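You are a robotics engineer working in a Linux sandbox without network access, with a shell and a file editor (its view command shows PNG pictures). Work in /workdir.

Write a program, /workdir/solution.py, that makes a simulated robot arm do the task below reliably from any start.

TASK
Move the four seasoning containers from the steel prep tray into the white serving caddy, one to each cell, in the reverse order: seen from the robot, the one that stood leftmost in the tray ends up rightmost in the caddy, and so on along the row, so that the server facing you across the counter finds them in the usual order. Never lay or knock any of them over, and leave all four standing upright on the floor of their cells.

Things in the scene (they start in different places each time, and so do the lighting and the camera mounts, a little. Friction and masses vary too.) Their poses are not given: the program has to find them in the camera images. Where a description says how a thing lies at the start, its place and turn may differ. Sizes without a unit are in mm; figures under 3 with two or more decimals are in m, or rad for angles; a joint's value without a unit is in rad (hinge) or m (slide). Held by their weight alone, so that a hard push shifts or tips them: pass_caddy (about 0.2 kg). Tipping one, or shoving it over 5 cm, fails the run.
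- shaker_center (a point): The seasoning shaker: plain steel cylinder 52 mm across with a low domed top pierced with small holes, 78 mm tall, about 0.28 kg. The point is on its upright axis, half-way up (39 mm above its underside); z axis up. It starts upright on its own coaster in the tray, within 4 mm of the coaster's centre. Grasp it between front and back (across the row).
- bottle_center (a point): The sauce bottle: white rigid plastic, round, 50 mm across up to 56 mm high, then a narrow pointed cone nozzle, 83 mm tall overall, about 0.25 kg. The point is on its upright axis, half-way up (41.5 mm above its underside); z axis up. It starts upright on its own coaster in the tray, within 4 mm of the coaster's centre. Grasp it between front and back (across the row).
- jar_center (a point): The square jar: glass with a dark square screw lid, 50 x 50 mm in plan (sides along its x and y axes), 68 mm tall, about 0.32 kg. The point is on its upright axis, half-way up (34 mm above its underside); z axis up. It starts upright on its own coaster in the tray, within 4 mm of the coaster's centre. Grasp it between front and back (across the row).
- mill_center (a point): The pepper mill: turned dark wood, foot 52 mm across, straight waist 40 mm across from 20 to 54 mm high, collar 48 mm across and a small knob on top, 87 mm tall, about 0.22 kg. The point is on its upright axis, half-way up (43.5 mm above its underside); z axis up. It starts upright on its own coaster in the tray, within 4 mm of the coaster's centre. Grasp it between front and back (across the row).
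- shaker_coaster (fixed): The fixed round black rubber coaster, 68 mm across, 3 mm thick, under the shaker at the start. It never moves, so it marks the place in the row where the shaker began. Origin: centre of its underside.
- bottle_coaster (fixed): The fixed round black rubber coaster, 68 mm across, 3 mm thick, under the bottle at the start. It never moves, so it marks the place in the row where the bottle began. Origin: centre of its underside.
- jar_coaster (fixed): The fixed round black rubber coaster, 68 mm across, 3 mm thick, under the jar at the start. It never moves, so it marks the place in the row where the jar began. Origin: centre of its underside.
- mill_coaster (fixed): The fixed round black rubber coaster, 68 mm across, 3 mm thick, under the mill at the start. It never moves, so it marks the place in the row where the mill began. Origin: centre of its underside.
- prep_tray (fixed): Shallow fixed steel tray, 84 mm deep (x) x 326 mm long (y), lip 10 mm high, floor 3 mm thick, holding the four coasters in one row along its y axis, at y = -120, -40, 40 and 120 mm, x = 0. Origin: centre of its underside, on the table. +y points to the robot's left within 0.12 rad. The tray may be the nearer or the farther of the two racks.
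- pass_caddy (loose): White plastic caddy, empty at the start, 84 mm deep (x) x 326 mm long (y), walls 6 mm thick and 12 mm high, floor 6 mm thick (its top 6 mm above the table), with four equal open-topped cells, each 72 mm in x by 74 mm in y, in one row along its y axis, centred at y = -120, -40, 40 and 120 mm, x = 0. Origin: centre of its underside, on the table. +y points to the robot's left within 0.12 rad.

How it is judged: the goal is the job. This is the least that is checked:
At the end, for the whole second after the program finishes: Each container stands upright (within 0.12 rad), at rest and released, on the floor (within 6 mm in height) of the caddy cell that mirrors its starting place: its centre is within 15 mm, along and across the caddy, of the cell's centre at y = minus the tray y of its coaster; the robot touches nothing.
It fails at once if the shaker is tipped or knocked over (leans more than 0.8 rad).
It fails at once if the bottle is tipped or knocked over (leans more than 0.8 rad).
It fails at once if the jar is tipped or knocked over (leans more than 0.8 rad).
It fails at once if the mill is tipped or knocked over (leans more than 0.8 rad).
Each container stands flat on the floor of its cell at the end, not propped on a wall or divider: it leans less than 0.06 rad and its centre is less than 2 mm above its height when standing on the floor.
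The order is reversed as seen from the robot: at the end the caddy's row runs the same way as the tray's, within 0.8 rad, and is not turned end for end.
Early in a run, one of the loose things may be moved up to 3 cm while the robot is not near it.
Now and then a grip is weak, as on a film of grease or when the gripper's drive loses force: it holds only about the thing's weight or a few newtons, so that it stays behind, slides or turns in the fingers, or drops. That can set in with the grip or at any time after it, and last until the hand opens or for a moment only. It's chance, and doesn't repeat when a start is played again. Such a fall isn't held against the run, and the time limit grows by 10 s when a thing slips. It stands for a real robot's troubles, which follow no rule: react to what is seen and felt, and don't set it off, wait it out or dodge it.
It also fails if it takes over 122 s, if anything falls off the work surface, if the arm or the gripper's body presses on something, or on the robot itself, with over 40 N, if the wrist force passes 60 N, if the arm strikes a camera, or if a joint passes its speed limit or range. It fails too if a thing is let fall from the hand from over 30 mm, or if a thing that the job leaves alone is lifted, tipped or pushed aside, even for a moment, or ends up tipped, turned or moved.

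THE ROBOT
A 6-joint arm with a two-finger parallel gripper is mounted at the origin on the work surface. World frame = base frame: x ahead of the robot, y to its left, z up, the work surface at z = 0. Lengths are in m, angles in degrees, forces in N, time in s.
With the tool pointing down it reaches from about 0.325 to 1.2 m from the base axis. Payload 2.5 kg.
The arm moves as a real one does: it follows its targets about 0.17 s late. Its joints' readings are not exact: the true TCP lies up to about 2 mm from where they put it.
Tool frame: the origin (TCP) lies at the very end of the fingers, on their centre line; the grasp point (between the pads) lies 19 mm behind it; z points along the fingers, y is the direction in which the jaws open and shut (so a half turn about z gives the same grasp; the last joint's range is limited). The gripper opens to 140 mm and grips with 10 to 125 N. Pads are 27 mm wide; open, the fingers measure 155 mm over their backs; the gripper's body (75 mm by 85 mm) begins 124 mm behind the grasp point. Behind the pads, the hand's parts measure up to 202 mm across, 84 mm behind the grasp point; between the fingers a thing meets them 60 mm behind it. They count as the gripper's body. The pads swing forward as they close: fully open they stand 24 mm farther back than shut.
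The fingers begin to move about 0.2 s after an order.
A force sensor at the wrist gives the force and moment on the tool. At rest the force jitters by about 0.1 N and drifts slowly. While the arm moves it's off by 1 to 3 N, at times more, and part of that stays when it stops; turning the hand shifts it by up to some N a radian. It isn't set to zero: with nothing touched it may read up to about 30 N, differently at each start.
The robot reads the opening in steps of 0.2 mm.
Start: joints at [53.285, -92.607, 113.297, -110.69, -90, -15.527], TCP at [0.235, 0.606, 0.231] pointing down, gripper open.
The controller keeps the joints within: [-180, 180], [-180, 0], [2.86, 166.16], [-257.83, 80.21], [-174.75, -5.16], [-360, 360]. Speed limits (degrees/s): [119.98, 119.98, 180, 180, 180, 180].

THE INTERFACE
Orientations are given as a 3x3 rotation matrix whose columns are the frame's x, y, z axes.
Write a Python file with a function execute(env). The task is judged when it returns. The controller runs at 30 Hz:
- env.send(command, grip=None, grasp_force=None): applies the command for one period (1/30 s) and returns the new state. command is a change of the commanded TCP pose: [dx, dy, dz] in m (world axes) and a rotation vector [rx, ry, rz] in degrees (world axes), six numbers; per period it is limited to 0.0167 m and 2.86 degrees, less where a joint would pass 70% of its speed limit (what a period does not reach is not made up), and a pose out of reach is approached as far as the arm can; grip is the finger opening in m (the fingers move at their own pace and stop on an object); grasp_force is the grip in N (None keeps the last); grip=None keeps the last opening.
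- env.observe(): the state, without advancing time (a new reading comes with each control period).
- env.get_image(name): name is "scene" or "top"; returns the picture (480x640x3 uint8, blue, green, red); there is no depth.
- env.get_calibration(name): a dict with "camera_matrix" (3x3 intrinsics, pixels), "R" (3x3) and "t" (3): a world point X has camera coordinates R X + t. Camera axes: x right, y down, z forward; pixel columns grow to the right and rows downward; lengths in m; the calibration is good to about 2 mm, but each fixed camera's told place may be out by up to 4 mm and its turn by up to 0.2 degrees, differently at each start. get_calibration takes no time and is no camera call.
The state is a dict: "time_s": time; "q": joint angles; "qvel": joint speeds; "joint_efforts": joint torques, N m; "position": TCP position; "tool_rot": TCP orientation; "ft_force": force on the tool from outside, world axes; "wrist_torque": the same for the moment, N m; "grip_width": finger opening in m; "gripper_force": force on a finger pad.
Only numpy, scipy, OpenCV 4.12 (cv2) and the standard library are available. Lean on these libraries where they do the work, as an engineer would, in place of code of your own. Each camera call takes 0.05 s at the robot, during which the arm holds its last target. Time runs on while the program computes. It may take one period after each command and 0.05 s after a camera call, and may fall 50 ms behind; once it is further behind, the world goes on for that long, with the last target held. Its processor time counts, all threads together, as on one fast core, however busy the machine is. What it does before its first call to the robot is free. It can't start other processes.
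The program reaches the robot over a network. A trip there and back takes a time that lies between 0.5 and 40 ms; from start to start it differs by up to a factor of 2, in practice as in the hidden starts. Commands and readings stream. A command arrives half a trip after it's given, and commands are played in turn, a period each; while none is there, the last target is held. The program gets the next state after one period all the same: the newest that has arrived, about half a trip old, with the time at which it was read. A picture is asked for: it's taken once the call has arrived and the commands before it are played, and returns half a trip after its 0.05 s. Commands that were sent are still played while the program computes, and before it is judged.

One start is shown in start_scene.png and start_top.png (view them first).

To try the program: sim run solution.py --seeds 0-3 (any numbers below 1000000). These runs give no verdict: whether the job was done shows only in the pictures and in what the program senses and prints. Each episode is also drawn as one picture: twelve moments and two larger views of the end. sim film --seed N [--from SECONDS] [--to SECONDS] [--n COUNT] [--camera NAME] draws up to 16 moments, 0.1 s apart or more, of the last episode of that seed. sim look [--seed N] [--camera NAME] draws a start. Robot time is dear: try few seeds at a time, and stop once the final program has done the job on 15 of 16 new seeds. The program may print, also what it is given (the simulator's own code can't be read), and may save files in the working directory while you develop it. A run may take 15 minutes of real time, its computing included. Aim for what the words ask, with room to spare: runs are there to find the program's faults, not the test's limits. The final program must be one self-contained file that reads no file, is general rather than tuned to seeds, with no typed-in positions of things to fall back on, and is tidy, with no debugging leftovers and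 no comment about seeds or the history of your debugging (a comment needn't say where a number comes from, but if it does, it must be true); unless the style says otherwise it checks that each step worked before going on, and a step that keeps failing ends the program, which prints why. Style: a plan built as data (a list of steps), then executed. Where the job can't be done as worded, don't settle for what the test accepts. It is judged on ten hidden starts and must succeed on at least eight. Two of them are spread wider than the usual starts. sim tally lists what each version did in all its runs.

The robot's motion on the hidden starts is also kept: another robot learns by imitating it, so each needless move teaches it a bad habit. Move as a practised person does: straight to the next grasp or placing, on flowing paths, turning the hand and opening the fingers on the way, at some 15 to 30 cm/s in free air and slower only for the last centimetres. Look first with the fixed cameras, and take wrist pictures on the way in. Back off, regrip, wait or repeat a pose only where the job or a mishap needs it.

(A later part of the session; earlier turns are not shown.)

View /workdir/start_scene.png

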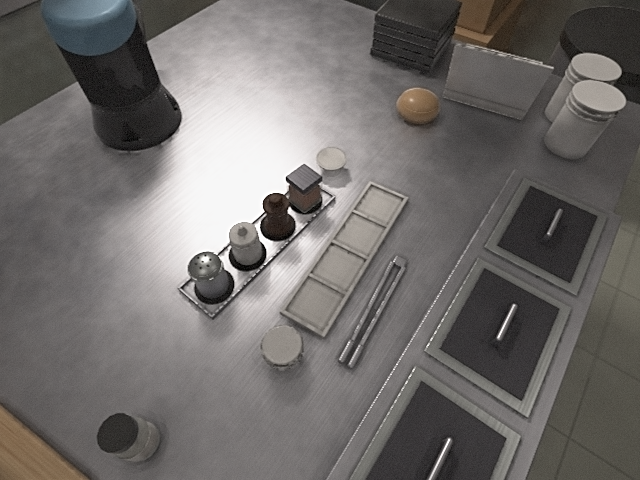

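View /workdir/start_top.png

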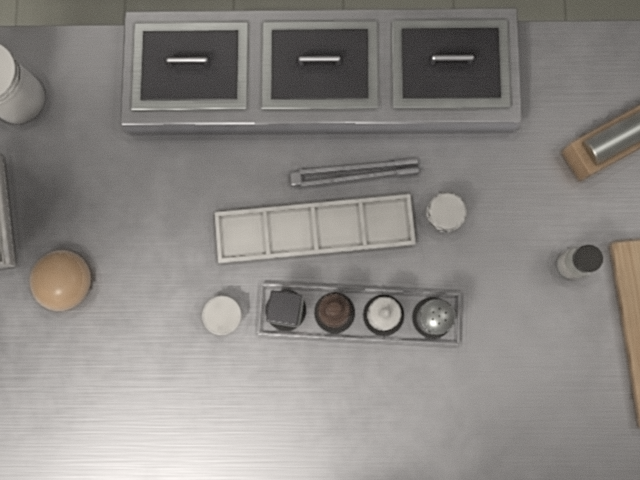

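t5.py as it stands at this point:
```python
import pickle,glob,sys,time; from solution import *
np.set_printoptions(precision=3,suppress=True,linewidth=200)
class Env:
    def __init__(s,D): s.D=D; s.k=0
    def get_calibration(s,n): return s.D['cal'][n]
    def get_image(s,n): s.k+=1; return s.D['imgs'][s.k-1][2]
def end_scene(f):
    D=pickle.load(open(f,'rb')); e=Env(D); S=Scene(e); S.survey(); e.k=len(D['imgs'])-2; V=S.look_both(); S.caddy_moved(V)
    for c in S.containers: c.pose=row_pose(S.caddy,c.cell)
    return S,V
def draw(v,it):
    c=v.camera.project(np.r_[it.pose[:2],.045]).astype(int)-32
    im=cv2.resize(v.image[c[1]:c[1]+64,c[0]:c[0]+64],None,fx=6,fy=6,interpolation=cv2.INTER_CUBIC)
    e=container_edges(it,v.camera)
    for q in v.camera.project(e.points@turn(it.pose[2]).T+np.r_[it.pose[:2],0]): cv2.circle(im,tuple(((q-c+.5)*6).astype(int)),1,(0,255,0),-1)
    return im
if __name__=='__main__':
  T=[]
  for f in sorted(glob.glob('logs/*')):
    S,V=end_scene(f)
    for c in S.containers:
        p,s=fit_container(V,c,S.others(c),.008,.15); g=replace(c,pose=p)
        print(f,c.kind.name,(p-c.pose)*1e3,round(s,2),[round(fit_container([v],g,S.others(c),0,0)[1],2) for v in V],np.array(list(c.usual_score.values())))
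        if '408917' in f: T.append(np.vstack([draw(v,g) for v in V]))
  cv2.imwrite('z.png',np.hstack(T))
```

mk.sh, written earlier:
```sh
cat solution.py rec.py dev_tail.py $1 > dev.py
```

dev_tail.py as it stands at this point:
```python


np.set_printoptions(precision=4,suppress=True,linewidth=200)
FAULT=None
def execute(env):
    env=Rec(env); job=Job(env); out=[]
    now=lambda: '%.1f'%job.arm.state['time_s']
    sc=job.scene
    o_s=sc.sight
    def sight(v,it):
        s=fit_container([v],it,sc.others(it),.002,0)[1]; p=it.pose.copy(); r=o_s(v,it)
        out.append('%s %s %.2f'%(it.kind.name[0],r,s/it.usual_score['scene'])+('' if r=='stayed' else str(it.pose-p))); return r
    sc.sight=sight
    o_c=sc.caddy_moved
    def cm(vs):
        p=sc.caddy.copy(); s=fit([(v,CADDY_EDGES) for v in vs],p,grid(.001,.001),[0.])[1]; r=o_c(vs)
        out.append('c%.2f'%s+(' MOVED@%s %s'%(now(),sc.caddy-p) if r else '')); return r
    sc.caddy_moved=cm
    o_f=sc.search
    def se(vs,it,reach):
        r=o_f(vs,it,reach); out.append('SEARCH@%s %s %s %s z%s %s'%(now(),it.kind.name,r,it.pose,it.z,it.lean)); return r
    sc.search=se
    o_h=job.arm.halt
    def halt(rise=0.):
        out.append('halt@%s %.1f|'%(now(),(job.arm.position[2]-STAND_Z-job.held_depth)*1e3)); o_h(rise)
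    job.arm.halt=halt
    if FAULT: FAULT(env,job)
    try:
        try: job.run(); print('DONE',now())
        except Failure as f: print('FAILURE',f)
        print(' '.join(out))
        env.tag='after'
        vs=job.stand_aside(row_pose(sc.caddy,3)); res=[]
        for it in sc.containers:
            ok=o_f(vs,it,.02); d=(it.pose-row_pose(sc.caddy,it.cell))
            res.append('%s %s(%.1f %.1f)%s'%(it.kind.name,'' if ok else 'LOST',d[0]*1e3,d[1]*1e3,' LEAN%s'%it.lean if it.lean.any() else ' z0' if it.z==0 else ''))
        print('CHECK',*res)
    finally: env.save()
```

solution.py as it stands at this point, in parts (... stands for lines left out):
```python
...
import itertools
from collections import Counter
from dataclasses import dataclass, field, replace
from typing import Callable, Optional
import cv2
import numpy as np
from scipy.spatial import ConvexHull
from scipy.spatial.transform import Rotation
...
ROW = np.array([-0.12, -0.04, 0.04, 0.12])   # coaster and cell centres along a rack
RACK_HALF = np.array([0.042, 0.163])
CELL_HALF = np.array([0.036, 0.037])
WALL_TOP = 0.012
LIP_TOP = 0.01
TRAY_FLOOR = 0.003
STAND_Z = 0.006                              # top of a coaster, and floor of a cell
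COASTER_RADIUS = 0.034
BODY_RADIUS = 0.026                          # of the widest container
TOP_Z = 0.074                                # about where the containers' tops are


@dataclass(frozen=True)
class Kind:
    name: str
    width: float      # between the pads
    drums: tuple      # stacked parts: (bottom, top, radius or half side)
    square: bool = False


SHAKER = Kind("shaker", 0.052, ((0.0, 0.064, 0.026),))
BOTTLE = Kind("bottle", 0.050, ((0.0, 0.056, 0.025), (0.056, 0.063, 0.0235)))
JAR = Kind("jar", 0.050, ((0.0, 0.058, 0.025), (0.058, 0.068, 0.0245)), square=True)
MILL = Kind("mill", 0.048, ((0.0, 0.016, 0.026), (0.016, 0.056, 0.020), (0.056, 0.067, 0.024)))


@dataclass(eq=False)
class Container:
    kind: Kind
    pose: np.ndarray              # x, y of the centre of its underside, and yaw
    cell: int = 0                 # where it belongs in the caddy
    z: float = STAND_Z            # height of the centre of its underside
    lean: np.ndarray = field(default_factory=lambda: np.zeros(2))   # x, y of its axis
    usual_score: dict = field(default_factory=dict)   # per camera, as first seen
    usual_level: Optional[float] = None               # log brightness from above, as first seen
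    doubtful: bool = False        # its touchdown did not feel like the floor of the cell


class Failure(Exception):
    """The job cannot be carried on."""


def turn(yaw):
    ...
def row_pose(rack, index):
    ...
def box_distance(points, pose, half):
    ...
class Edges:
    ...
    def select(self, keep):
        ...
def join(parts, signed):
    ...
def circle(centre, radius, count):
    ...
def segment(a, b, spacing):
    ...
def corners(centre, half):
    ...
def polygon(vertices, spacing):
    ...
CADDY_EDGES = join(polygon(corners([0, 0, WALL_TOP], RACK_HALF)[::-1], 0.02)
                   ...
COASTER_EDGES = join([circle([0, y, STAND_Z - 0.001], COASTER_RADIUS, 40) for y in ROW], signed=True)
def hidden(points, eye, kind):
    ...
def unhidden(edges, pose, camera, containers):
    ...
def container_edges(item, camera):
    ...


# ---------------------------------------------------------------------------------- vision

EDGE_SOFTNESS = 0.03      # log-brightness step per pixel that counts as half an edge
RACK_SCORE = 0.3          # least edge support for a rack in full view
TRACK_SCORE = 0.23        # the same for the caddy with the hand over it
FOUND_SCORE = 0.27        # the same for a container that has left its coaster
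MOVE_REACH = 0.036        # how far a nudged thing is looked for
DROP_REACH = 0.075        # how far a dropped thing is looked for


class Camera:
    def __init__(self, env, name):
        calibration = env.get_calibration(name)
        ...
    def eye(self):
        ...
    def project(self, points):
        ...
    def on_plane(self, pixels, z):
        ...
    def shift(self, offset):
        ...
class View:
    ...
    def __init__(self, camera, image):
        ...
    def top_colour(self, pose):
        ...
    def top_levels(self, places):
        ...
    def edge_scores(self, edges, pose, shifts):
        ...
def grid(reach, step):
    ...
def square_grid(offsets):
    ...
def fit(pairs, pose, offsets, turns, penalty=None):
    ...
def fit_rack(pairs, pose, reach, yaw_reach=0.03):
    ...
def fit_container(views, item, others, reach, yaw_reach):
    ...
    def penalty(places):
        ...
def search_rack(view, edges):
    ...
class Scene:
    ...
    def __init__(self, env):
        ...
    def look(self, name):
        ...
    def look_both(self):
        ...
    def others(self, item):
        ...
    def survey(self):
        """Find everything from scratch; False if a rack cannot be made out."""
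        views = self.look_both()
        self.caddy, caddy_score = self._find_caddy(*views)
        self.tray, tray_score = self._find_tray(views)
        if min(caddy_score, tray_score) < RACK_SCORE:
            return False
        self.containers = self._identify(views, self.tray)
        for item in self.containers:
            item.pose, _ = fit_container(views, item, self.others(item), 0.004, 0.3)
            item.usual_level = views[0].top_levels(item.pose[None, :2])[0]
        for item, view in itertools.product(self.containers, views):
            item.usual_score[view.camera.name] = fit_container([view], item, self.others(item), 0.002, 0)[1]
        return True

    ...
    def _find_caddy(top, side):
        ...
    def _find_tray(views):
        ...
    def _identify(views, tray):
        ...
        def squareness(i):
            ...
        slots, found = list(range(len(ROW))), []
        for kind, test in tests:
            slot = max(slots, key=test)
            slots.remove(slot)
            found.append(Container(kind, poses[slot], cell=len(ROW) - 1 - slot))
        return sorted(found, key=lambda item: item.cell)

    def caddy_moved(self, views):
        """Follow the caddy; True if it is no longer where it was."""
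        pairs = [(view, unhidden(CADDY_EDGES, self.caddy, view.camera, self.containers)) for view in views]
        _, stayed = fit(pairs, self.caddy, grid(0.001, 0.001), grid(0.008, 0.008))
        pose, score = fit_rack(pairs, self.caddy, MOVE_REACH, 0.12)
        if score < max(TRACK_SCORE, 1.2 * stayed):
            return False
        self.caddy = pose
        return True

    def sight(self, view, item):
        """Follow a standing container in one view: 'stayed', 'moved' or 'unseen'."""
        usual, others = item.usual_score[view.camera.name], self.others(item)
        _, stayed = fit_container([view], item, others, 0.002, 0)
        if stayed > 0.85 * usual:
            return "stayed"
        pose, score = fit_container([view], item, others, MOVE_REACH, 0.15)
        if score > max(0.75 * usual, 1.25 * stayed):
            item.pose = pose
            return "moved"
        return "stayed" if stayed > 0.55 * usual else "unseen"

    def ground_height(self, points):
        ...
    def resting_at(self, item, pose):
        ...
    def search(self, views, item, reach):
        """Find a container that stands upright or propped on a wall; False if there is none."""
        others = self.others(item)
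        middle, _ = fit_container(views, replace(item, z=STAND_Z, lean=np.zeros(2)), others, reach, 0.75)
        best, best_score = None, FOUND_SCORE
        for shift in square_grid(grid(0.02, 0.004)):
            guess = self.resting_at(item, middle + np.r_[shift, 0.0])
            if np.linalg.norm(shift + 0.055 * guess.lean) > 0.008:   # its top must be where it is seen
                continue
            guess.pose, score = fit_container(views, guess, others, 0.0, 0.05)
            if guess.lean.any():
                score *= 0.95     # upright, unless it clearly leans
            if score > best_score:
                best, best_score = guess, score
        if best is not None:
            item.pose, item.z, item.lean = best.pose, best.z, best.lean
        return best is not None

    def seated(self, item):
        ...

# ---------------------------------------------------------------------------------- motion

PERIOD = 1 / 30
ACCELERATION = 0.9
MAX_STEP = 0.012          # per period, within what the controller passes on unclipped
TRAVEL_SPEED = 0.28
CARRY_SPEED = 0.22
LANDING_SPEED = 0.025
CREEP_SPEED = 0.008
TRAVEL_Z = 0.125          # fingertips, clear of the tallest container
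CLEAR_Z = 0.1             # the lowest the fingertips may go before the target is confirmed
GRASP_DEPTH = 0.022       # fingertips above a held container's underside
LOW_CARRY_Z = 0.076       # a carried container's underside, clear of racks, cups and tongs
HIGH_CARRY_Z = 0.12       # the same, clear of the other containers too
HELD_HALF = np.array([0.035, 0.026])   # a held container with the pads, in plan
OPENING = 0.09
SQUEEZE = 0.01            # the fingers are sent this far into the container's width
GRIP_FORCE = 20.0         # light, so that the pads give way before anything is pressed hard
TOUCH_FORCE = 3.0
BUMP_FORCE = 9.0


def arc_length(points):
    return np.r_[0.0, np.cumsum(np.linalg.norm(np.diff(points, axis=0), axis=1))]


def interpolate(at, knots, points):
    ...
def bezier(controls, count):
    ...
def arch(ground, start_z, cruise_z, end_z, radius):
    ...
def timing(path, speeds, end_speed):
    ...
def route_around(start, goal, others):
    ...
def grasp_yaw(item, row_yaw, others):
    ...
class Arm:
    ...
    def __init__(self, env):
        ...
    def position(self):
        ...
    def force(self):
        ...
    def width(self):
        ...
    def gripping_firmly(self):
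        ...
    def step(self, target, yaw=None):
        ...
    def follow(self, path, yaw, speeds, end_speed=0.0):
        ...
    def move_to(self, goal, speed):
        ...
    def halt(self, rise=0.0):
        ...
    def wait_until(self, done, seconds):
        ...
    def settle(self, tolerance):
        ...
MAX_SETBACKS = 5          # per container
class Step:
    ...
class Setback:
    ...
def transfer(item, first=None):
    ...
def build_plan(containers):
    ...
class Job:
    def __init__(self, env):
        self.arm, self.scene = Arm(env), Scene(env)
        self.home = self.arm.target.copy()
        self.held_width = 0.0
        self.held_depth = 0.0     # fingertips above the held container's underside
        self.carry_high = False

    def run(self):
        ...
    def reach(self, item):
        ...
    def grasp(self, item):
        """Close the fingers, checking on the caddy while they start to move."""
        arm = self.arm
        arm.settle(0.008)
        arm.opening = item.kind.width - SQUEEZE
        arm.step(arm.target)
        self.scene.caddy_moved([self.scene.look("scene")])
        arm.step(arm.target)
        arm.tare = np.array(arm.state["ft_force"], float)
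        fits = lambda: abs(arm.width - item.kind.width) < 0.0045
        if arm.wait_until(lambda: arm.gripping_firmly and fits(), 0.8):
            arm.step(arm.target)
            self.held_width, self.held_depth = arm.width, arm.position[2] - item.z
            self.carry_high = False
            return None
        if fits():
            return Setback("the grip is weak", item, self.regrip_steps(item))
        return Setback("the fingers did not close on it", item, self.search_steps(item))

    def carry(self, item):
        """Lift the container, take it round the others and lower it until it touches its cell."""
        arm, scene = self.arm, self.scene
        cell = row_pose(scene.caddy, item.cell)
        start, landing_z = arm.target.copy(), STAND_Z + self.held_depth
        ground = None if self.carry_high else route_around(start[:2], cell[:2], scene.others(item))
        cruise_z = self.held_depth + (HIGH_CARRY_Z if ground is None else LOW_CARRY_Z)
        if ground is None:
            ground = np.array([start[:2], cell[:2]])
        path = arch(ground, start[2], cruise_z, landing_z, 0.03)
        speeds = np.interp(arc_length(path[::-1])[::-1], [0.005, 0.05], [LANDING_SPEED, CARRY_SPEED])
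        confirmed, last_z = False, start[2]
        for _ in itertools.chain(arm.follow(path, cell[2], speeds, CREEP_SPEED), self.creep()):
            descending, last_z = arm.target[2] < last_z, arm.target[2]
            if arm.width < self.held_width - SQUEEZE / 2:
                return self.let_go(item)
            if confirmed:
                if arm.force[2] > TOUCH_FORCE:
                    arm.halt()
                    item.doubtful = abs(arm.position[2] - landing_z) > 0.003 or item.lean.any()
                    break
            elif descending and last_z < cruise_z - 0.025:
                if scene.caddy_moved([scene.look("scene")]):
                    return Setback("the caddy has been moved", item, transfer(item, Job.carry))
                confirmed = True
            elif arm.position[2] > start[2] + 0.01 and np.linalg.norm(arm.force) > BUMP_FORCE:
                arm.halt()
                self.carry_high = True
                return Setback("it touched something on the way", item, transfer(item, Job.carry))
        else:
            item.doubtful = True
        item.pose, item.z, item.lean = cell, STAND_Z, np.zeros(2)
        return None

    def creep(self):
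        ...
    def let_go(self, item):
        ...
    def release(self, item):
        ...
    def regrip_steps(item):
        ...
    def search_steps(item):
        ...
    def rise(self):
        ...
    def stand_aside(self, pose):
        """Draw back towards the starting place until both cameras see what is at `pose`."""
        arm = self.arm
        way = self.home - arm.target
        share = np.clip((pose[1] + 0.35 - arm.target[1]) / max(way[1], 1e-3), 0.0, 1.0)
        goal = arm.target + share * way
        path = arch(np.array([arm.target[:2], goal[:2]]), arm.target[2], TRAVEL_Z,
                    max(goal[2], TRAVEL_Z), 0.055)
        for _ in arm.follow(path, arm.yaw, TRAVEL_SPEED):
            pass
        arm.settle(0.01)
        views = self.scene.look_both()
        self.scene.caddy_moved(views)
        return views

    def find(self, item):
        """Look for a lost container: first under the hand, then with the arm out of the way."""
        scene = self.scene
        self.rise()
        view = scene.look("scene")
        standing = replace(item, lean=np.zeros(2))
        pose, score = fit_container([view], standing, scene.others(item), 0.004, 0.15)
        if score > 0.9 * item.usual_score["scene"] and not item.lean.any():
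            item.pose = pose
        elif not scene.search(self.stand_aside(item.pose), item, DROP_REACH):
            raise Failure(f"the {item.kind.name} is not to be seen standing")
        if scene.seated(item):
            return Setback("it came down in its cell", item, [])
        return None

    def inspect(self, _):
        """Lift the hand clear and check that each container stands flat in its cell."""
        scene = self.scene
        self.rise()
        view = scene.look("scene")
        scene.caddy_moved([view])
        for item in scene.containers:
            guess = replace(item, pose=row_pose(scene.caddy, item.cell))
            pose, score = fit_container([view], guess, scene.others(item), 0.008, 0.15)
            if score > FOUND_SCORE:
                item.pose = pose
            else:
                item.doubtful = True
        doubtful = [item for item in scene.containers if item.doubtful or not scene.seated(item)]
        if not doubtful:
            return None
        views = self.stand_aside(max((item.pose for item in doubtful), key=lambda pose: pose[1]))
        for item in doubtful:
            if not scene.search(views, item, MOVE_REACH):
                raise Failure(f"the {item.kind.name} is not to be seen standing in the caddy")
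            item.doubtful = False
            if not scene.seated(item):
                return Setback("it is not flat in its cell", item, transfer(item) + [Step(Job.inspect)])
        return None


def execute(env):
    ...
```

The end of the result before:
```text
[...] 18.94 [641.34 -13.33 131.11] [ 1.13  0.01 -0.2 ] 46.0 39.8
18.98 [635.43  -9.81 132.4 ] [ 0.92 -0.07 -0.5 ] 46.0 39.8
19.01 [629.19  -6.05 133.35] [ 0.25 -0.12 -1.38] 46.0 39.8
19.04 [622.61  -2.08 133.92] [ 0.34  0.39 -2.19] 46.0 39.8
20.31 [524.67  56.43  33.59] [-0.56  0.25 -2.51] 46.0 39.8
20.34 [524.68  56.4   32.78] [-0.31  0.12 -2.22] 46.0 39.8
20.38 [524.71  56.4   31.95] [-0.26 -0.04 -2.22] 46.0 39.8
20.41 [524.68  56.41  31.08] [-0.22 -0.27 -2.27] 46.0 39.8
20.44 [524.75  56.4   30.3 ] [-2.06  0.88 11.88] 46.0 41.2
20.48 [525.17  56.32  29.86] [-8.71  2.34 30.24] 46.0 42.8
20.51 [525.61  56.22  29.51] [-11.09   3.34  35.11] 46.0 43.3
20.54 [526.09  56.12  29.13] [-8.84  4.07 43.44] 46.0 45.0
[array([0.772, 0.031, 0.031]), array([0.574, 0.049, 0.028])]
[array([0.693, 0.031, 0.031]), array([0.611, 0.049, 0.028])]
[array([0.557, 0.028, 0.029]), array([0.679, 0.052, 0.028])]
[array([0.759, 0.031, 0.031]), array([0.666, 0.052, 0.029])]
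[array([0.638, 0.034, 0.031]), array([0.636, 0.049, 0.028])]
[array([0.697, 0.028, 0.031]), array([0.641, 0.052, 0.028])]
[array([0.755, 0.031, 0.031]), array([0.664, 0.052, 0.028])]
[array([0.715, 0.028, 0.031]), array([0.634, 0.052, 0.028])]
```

```bash
cd /workdir; cat > t7.py <<'E'
from t5 import *
import solution; solution.FOUND_SCORE=0
for k,idx,xy in(('335182',5,(.44,-.04)),('660883',5,(.68,-.01)),('245085',6,(.64,-.1)),('129236',5,(.47,0.03))):
    D=pickle.load(open(glob.glob('logs/%s*'%k)[0],'rb')); e=Env(D); S=Scene(e); S.survey(); e.k=idx; V=S.look_both(); S.caddy_moved(V)
    c=S.containers[0]; c.pose=np.r_[xy,0]; S.search(V,c,DROP_REACH)
    print(c.kind.name,c.pose,[round(fit_container([v],c,S.others(c),0,0)[1]/c.usual_score[v.camera.name],2) for v in V],round(fit_container(V,c,S.others(c),0,0)[1],2))
for k in ('408917','221841','494827','440533'):
    S,V=end_scene(glob.glob('logs/%s*'%k)[0])
    for c in S.containers:
        S.search(V,c,.02); print('  ',c.kind.name,[round(fit_container([v],c,S.others(c),0,0)[1]/c.usual_score[v.camera.name],2) for v in V],round(fit_container(V,c,S.others(c),0,0)[1],2))
E
python3 t7.py
```

```text
jar [ 0.497 -0.02   0.075] [0.74, 0.38] 0.34
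mill [ 0.678 -0.029  0.   ] [0.56, 0.98] 0.35
jar [ 0.624 -0.129  0.3  ] [0.57, 0.74] 0.36
shaker [0.465 0.079 0.   ] [0.62, 0.45] 0.32
   mill [1.13, 1.21] 0.53
   bottle [0.75, 0.89] 0.49
   jar [0.92, 0.89] 0.54
   shaker [0.62, 1.03] 0.45
   jar [1.18, 0.75] 0.59
   mill [1.18, 1.24] 0.57
   shaker [1.05, 0.97] 0.52
   bottle [0.65, 0.78] 0.43
   jar [0.97, 0.86] 0.55
   mill [1.03, 1.27] 0.54
   bottle [0.52, 0.62] 0.35
   shaker [0.77, 0.89] 0.42
   mill [0.95, 1.24] 0.55
   jar [1.02, 0.96] 0.6
   shaker [0.73, 0.9] 0.43
   bottle [0.86, 0.79] 0.51
```

```bash
cd /workdir; python3 - <<'E'
s=open('solution.py').read()
def rep(a,b):
    global s
    assert s.count(a)==1,a
    s=s.replace(a,b)
rep("    drums: tuple ","    least_score: float   # edge support below which it is not there, standing; low for pale things\n    drums: tuple ")
rep("    width: float      # between the pads","    width: float         # between the pads")
rep("    drums: tuple      # stacked","    drums: tuple         # stacked")
rep('"shaker", 0.052,','"shaker", 0.052, 0.35,'); rep('"bottle", 0.050,','"bottle", 0.050, 0.31,')
rep('"jar", 0.050,','"jar", 0.050, 0.41,'); rep('"mill", 0.048,','"mill", 0.048, 0.41,')
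rep("FOUND_SCORE = 0.27        # the same for a container that has left its coaster\n","")
rep("None, FOUND_SCORE","None, item.kind.least_score")
rep("if score > FOUND_SCORE:","if score > 0.75 * item.kind.least_score:")
rep('''        for item, view in itertools.product(self.containers, views):
            item.usual_score[view.camera.name] = fit_container([view], item, self.others(item), 0.002, 0)[1]
        return True
''','''        for item in self.containers:
            self._note_score(views[1], item)
        return True

    def _note_score(self, side, item):
        item.usual_score = fit_container([side], item, self.others(item), 0.002, 0)[1]
''')
rep("    usual_score: dict = field(default_factory=dict)   # per camera, as first seen\n    usual_level: Optional[float] = None               # log brightness from above, as first seen\n",
"    usual_score: float = 0.0      # its edge support in the scene camera, where it was found\n    usual_level: Optional[float] = None   # its log brightness in the top camera\n")
rep("item.usual_score[view.camera.name], self","item.usual_score, self")
rep('item.usual_score["scene"]','item.usual_score')
rep("Follow a standing container in one view:","Follow a standing container in the scene camera:")
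rep("max(0.75 * usual, 1.25 * stayed)","max(0.78 * usual, 1.25 * stayed)")
rep('''        if best is not None:
            item.pose, item.z, item.lean = best.pose, best.z, best.lean
        return best is not None
''','''        if best is None:
            return False
        item.pose, item.z, item.lean = best.pose, best.z, best.lean
        self._note_score(views[1], item)
        return True
''')
rep('''        """Close the fingers, checking on the caddy while they start to move."""
        arm = self.arm
''','''        """Close the fingers, checking on the way ahead while they start to move."""
        arm, scene = self.arm, self.scene
''')
rep('''        self.scene.caddy_moved([self.scene.look("scene")])
        arm.step(arm.target)
        arm.tare = np.array(arm.state["ft_force"], float)
        fits = lambda: abs(arm.width - item.kind.width) < 0.0045
''','''        view = scene.look("scene")
        scene.caddy_moved([view])
        arm.step(arm.target)
        arm.tare = np.array(arm.state["ft_force"], float)
        for other in scene.others(item):
            if not scene.seated(other):
                scene.sight(view, other)

        def fits():
            return abs(arm.width - item.kind.width) < 0.0045

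''')
rep("TOUCH_FORCE = 3.0\nBUMP_FORCE = 9.0\n","TOUCH_FORCE = 3.0         # felt reliably at landing speed\nBUMP_FORCE = 8.0          # felt reliably at any speed\n")
rep("                if arm.force[2] > TOUCH_FORCE:\n","                landing = arm.position[2] < landing_z + 0.009\n                if arm.force[2] > (TOUCH_FORCE if landing else BUMP_FORCE):\n")
rep("np.linalg.norm(arm.force) > BUMP_FORCE","np.linalg.norm(arm.force[:2]) > BUMP_FORCE")
rep("CARRY_SPEED = 0.22","CARRY_SPEED = 0.25")
open('solution.py','w').write(s)
E
sed -i "s/it.usual_score\['scene'\]/it.usual_score/" dev_tail.py
cat > misplace.py <<'E'

def FAULT(env,job):
    """set containers down at odd places on their way, as after a short fall; also spoil beliefs"""
    rng=np.random.default_rng(int(abs(env.cal['top']['t'][0])*1e7))
    carry=Job.carry; done=[]; sc=job.scene; arm=job.arm
    def c(self,item):
        if item.kind.name in done: return carry(self,item)
        done.append(item.kind.name)
        if len(done)==4:
            return carry(self,item)
        if len(done)==1 and rng.random()<.5:
            sc.caddy=sc.caddy+np.r_[rng.uniform(-.02,.02,2),.03]; print('spoiled caddy'); return carry(self,item)
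        g=route_around(arm.target[:2],row_pose(sc.caddy,item.cell)[:2],sc.others(item)); g=g[:int(len(g)*rng.uniform(.3,.95))]
        h=sc.ground_height(g[-1]+square_grid(grid(.03,.002))).max()
        for _ in arm.follow(arch(g,arm.target[2],.098,h+self.held_depth+.002,.03),arm.yaw+rng.uniform(-.3,.3),.15): pass
        arm.settle(.001); r=sc.resting_at(item,np.r_[g[-1],arm.yaw]); print('put',item.kind.name,r.pose,round(r.z,4),r.lean)
        s=self.let_go(item) if False else None
        item.pose=np.r_[g[-1]+rng.uniform(-.03,.03,2),0]
        return Setback('test',item,self.search_steps(item))
    Job.carry=c
    sv=sc.survey
    def survey():
        r=sv(); sc.containers[0].pose=sc.containers[0].pose+np.r_[rng.uniform(-.02,.02),rng.uniform(.005,.02),0]; return r
    sc.survey=survey
E
sh mk.sh misplace.py; sim run dev.py --seeds 9,10,14,17
```

```text
seed 9: ran (44.42 s, 1.71 s of it while the program computed)
  peaks (forces smoothed over 0.04 s; joint_speed as a share of its limit): {'wrist_N': 33.53, 'joint_speed': 0.37}
  printed:
    bottle: it has been moved
    spoiled caddy
    bottle: the caddy has been moved
    put mill [ 0.4146 -0.1512  0.2613] 0.0097 [ 0.02 -0.14]
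    mill: test
    put jar [ 0.4379 -0.0759  0.0669] 0.012 [-0. -0.]
    jar: test
    DONE 41.0
    b moved 0.62[ 0.007  -0.0135  0.    ] b stayed 1.06 c0.66 m stayed 0.96 j stayed 0.99 s stayed 0.91 c0.11 MOVED@6.6 [-0.015   0.0015 -0.026 ] c0.60 halt@8.2 0.1| m stayed 0.96 c0.62 j stayed 0.97 s stayed 0.94 c0.53 SEARCH@17.0 mill True [ 0.4131 -0.1515  0.    ] z0.009593582887700534 [ 0.02 -0.14] m stayed 1.00 c0.47 j stayed 0.97 s stayed 0.98 c0.53 halt@21.5 3.0| j stayed 0.93 c0.51 s stayed 0.98 c0.51 SEARCH@28.9 jar True [ 0.4368 -0.078   0.075 ] z0.012 [-0. -0.] j stayed 1.07 c0.35 s stayed 0.96 c0.42 halt@33.8 -0.0| s stayed 0.95 c0.31 c0.38 halt@38.7 -0.1| c0.44 c0.52 SEARCH@41.0 mill True [ 0.4143 -0.172   0.104 ] z0.006 [-0. -0.]
    CHECK bottle (2.5 -6.0) mill (0.0 0.5) jar (1.5 0.0) shaker (-1.0 1.5)
    LOG /workdir/logs/231406_17113.pkl
seed 10: ran (48.93 s, 1.76 s of it while the program computed)
  peaks (forces smoothed over 0.04 s; joint_speed as a share of its limit): {'wrist_N': 10.84, 'joint_speed': 0.33}
  printed:
    jar: it has been moved
    spoiled caddy
    jar: the caddy has been moved
    put shaker [ 0.5376 -0.0099 -0.3484] 0.0081 [ 0.3  -0.03]
    shaker: test
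    shaker: the fingers did not close on it
    shaker: the fingers did not close on it
    shaker: the fingers did not close on it
    shaker: the fingers did not close on it
    FAILURE the shaker keeps failing: the fingers did not close on it
    j moved 0.48[ 0.011  -0.0155  0.    ] j stayed 0.96 c0.66 s stayed 1.01 b stayed 0.93 m stayed 1.01 c-0.02 MOVED@6.5 [-0.001 -0.006 -0.03 ] c0.53 halt@8.1 -0.1| s stayed 0.99 c0.61 b stayed 0.90 m stayed 1.01 c0.62 SEARCH@15.5 shaker True [ 0.5399 -0.0083  0.    ] z0.007771428571428572 [ 0.3  -0.03] s stayed 1.00 c0.62 b stayed 0.90 m stayed 1.01 c0.62 SEARCH@21.9 shaker True [ 0.5429 -0.0113  0.    ] z0.007010309278350516 [ 0.27 -0.02] s stayed 0.97 c0.62 b stayed 0.90 m stayed 1.00 c0.62 SEARCH@28.4 shaker True [ 0.5449 -0.0098  0.    ] z0.006218487394957983 [ 0.24 -0.02] s stayed 1.03 c0.62 b stayed 0.90 m stayed 1.02 c0.62 SEARCH@34.7 shaker True [ 0.5464 -0.0108  0.    ] z0.006141078838174274 [ 0.24 -0.02] s stayed 0.98 c0.62 b stayed 0.91 m stayed 1.00 c0.63 SEARCH@41.2 shaker True [ 0.5494 -0.0098  0.    ] z0.005826771653543306 [ 0.23 -0.02] s stayed 1.02 c0.61 b stayed 0.92 m stayed 1.02
    CHECK jar (1.0 0.0) shaker LOST(-86.2 168.7) LEAN[ 0.23 -0.02] bottle (-150.0 16.3) mill (-149.0 -142.2)
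    LOG /workdir/logs/595769_17105.pkl
seed 14: ran (43.4 s, 1.74 s of it while the program computed)
  peaks (forces smoothed over 0.04 s; joint_speed as a share of its limit): {'wrist_N': 26.69, 'joint_speed': 0.33}
  printed:
    mill: it has been moved
    spoiled caddy
    mill: the caddy has been moved
    put bottle [ 0.4717 -0.0799 -0.1164] 0.0117 [0.43 0.02]
    bottle: test
    put jar [ 0.5219 -0.0594  0.393 ] 0.0095 [0.11 0.01]
    jar: test
    DONE 40.1
    m moved 0.60[ 0.0195 -0.018   0.    ] m stayed 1.03 c0.53 b stayed 0.99 j stayed 1.00 s stayed 1.01 c-0.00 MOVED@6.4 [-0.013   0.0135 -0.034 ] c0.51 halt@8.0 -0.0| b stayed 0.91 c0.37 j stayed 1.01 s stayed 1.03 c0.55 SEARCH@15.2 bottle True [ 0.4701 -0.08    0.    ] z0.012 [-0. -0.] b stayed 0.98 c0.34 j stayed 1.02 s stayed 1.01 c0.44 halt@19.8 0.0| j stayed 1.03 c0.23 s stayed 1.02 c0.56 SEARCH@26.9 jar True [ 0.5212 -0.0581  0.35  ] z0.009636363636363636 [0.12 0.01] j stayed 1.01 c0.32 s stayed 1.01 c0.37 halt@31.9 2.1| s stayed 0.97 c0.25 c0.37 halt@37.6 0.0| c0.37 c0.52 SEARCH@40.1 jar True [ 0.4239 -0.0388  0.05  ] z0.006 [-0. -0.]
    CHECK mill (0.5 -1.0) bottle (-1.5 -1.0) jar (-3.0 -2.0) shaker (-2.5 -0.5)
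    LOG /workdir/logs/529149_17104.pkl
seed 17: ran (50.19 s, 3.0 s of it while the program computed)
  peaks (forces smoothed over 0.04 s; joint_speed as a share of its limit): {'wrist_N': 8.92, 'joint_speed': 0.27}
  printed:
    mill: it has been moved
    spoiled caddy
    put jar [0.6086 0.0208 0.1419] 0.0072 [-0.26 -0.01]
    jar: test
    jar: the fingers did not close on it
    jar: the fingers did not close on it
    jar: the fingers did not close on it
    jar: the fingers did not close on it
    FAILURE the jar keeps failing: the fingers did not close on it
    m moved 0.57[ 0.0125 -0.016   0.    ] m stayed 1.00 c0.52 j stayed 0.96 b stayed 0.96 s stayed 1.00 c0.08 halt@6.5 3.8| j stayed 0.95 c-0.11 MOVED@8.6 [-0.0075 -0.005  -0.022 ] b stayed 0.89 s stayed 0.95 c0.53 SEARCH@13.9 jar True [0.6087 0.0186 0.1   ] z0.007495890410958904 [-0.27 -0.01] j stayed 0.99 c0.42 b stayed 0.98 s stayed 1.03 c0.53 SEARCH@20.8 jar True [0.6062 0.0186 0.1   ] z0.006857142857142855 [-0.25 -0.01] j stayed 0.99 c0.40 b stayed 0.98 s stayed 1.03 c0.53 SEARCH@27.5 jar True [0.6087 0.0181 0.075 ] z0.007416309012875535 [-0.27 -0.01] j stayed 1.02 c0.41 b stayed 0.98 s stayed 1.02 c0.53 SEARCH@34.2 jar True [0.6082 0.0196 0.1   ] z0.006857142857142857 [-0.27 -0.03] j stayed 0.96 c0.41 b stayed 0.98 s stayed 1.04 c0.54 SEARCH@41.0 jar True [0.6062 0.0181 0.125 ] z0.006857142857142855 [-0.25 -0.01] j stayed 0.98 c0.40 b stayed 0.99 s stayed 1.03
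    CHECK mill (10.6 4.1) jar LOST(-61.5 -15.6) LEAN[-0.25 -0.01] bottle (-133.9 -222.6) shaker (-134.1 -385.5)
    LOG /workdir/logs/245177_17110.pkl
seed 9 drawn, picture: /workdir/pics/film_44_9.png
seed 10 drawn, picture: /workdir/pics/film_44_10.png
seed 14 drawn, picture: /workdir/pics/film_44_14.png
seed 17 drawn, picture: /workdir/pics/film_44_17.png
4 run
```

```bash
cd /workdir; python3 - <<'E'
s=open('solution.py').read()
def rep(a,b):
    global s
    assert s.count(a)==1,a
    s=s.replace(a,b)
a=s.index("    def caddy_moved"); b=s.index("    def sight")
s=s[:a]+'''    def sight_caddy(self, view):
        """Follow the caddy in one view: 'stayed', 'moved' or 'unseen'."""
        pairs = [(view, unhidden(CADDY_EDGES, self.caddy, view.camera, self.containers))]
        _, stayed = fit(pairs, self.caddy, grid(0.001, 0.001), grid(0.008, 0.008))
        pose, score = fit_rack(pairs, self.caddy, MOVE_REACH, 0.12)
        if score < TRACK_SCORE:
            return "unseen"
        if score < 1.2 * stayed:
            return "stayed"
        self.caddy = pose
        return "moved"

    def caddy_moved(self, side):
        """Follow the caddy in the scene camera's view, or from above if the hand hides it there."""
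        sight = self.sight_caddy(side)
        if sight == "unseen":
            sight = self.sight_caddy(self.look("top"))
        return sight == "moved"

'''+s[b:]
s=s.replace("caddy_moved([view])","caddy_moved(view)").replace('caddy_moved([scene.look("scene")])','caddy_moved(scene.look("scene"))').replace("caddy_moved(views)","caddy_moved(views[1])")
rep("            return abs(arm.width - item.kind.width) < 0.0045\n","            \"\"\"A leaning container is wider, until it is lifted and the pads straighten it.\"\"\"\n            return -0.0045 < arm.width - item.kind.width < 0.0045 + 0.07 * np.linalg.norm(item.lean)\n")
rep("            self.held_width, self.held_depth = arm.width, arm.position[2] - item.z\n","            self.held_depth = arm.position[2] - item.z\n")
rep("        self.held_width = 0.0\n","")
rep("arm.width < self.held_width - SQUEEZE / 2","arm.width < item.kind.width - 0.65 * SQUEEZE")
open('solution.py','w').write(s)
s=open('dev_tail.py').read()
rep("o_c=sc.caddy_moved","o_c=sc.sight_caddy"); rep("sc.caddy_moved=cm","sc.sight_caddy=cm"); rep("for v in vs]","for v in [vs]]"); rep("if r else '')","if r=='moved' else ' UNSEEN' if r=='unseen' else '')"); rep("'c%.2f'%s","vs.camera.name[0].upper()+'%.2f'%s")
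open('dev_tail.py','w').write(s)
E
cat > t8.py <<'E'
# caddy tracking under occlusion: spoil the belief on every logged picture with a known caddy
from t5 import *
from collections import Counter
rng=np.random.default_rng(0); C=Counter()
for f in glob.glob('oldlogs/*')+[glob.glob('logs/%s*'%k)[0] for k in('408917','221841','494827','440533')]:
    D=pickle.load(open(f,'rb')); S=Scene(Env(D)); S.survey(); c0=S.caddy.copy(); S.containers=[]
    for st,n,im in D['imgs'][2:]:
        v=View(S.cameras[n],im); S.caddy=c0.copy(); a=S.sight_caddy(v); d0=S.caddy-c0
        S.caddy=c0+np.r_[rng.uniform(-.021,.021,2),rng.uniform(-.05,.05)]; b=S.sight_caddy(v); d=S.caddy-c0
        C[n,a,b]+=1
        if a=='moved' or (b!='unseen' and np.abs(d*[1,1,.12]).max()>.003): print(f,n,round(st['time_s'],1),a,d0,b,d)
print(C)
E
python3 t8.py; python3 - <<'E'
import pickle,glob,numpy as np,cv2
D=pickle.load(open(glob.glob('/workdir/logs/245177*')[0],'rb')); I=D['imgs']
cv2.imwrite('/workdir/z.png',np.hstack([I[5][2],cv2.resize(I[-2][2][130:290,260:473],(640,480),interpolation=cv2.INTER_CUBIC)]))
E
```

View /workdir/z.png

```text
logs/408917_16627.pkl scene 10.4 stayed [0. 0. 0.] moved [ 0.001 -0.016  0.001]
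logs/408917_16627.pkl scene 24.0 stayed [0. 0. 0.] moved [-0.001  0.01   0.008]
logs/494827_16625.pkl scene 15.0 stayed [0. 0. 0.] moved [-0.001 -0.015 -0.005]
Counter({('scene', 'stayed', 'moved'): 106, ('top', 'stayed', 'moved'): 51, ('top', 'unseen', 'unseen'): 4, ('scene', 'unseen', 'unseen'): 4, ('top', 'stayed', 'unseen'): 1, ('scene', 'stayed', 'stayed'): 1})
```

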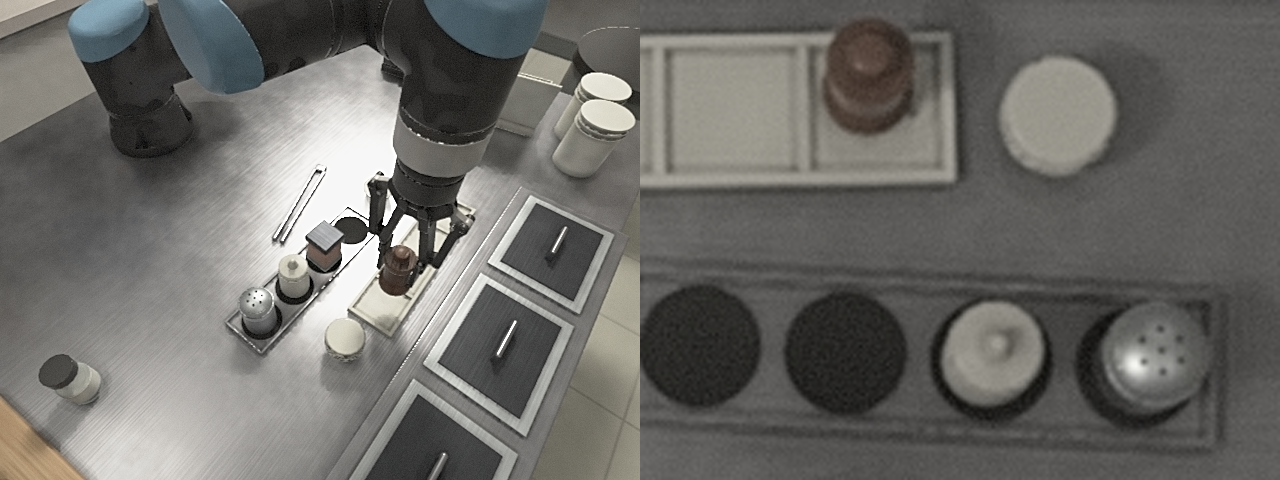

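```bash
cd /workdir; python3 - <<'E'
s=open('solution.py').read()
a="        pose, score = fit_rack(pairs, self.caddy, MOVE_REACH, 0.12)\n"
s=s.replace(a,"        pose, _ = fit_rack(pairs, self.caddy, MOVE_REACH, 0.12)\n        pose, score = fit_rack(pairs, pose, MOVE_REACH, 0.0)   # with its turn known, the dividers tell\n")
open('solution.py','w').write(s)
E
python3 t8.py; sh mk.sh misplace.py; sim run dev.py --seeds 10,17
```

```text
Counter({('scene', 'stayed', 'moved'): 106, ('top', 'stayed', 'moved'): 51, ('top', 'unseen', 'unseen'): 4, ('scene', 'unseen', 'unseen'): 4, ('top', 'stayed', 'unseen'): 1, ('scene', 'stayed', 'stayed'): 1})
seed 10: ran (43.32 s, 1.44 s of it while the program computed)
  peaks (forces smoothed over 0.04 s; joint_speed as a share of its limit): {'wrist_N': 15.77, 'joint_speed': 0.33}
  printed:
    jar: it has been moved
    spoiled caddy
    jar: the caddy has been moved
    put shaker [ 0.5376 -0.0099 -0.3484] 0.0081 [ 0.3  -0.03]
    shaker: test
    put bottle [ 0.5536 -0.0903 -0.082 ] 0.0 [-0. -0.]
    bottle: test
    DONE 39.8
    j moved 0.47[ 0.011  -0.0155  0.    ] j stayed 0.97 S0.66 s stayed 1.01 b stayed 0.93 m stayed 1.00 S-0.02 MOVED@6.5 [-0.001  -0.0055 -0.03  ] S0.52 halt@8.1 -0.1| s stayed 0.99 S0.61 b stayed 0.89 m stayed 1.01 S0.63 SEARCH@15.5 shaker True [ 0.5399 -0.0088  0.    ] z0.007771428571428572 [ 0.3  -0.03] s stayed 1.00 S0.62 b stayed 0.90 m stayed 1.00 S0.47 halt@20.5 7.1| b stayed 0.94 S0.55 m stayed 1.07 S0.57 SEARCH@27.5 bottle True [ 0.5491 -0.0885  0.    ] z0.0 [0. 0.] b stayed 0.86 S0.52 m stayed 1.06 S0.44 halt@32.4 -0.1| m stayed 1.03 S0.53 S0.48 halt@37.5 -0.1| S0.50 S0.50 SEARCH@39.8 shaker True [ 0.6271 -0.179   0.08  ] z0.006 [-0. -0.]
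    CHECK jar (1.0 -1.0) shaker (-9.5 -0.5) bottle (-2.0 1.0) mill (1.0 -0.5)
    LOG /workdir/logs/595769_17215.pkl
seed 17: ran (45.97 s, 2.05 s of it while the program computed)
  peaks (forces smoothed over 0.04 s; joint_speed as a share of its limit): {'wrist_N': 16.68, 'joint_speed': 0.28}
  printed:
    mill: it has been moved
    spoiled caddy
    mill: the caddy has been moved
    put jar [0.6057 0.0192 0.1419] 0.0111 [-0.04 -0.01]
    jar: test
    put bottle [ 0.5552  0.0488 -0.2731] 0.0081 [-0.09  0.  ]
    bottle: test
    DONE 42.4
    m moved 0.58[ 0.013 -0.016  0.   ] m stayed 1.03 S0.52 j stayed 0.96 b stayed 0.96 s stayed 0.99 S0.08 UNSEEN T-0.15 MOVED@5.8 [-0.0065 -0.005  -0.022 ] S0.22 UNSEEN T0.34 halt@7.5 -0.0| j stayed 0.95 S0.49 b stayed 0.89 s stayed 0.96 S0.48 SEARCH@14.8 jar True [0.6048 0.0194 0.175 ] z0.011129411764705884 [-0.04 -0.  ] j stayed 0.94 S0.42 b stayed 0.97 s stayed 1.03 S0.33 halt@20.0 3.0| b stayed 0.95 S0.42 s stayed 1.05 S0.42 SEARCH@27.8 bottle True [0.5526 0.0473 0.    ] z0.007999999999999998 [-0.08  0.  ] b stayed 0.96 S0.42 s stayed 1.01 S0.33 halt@32.9 2.1| s stayed 1.02 S0.38 S0.35 halt@39.5 -0.0| S0.34 S0.34 SEARCH@42.4 jar True [0.6642 0.0337 0.084 ] z0.006 [-0. -0.] SEARCH@42.4 bottle True [0.6665 0.1152 0.034 ] z0.006 [-0. -0.]
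    CHECK mill (-1.0 0.0) jar (-4.5 0.0) bottle (0.5 1.5) shaker (-2.0 1.0)
    LOG /workdir/logs/245177_17224.pkl
seed 10 drawn, picture: /workdir/pics/film_46_10.png
seed 17 drawn, picture: /workdir/pics/film_46_17.png
2 run
```

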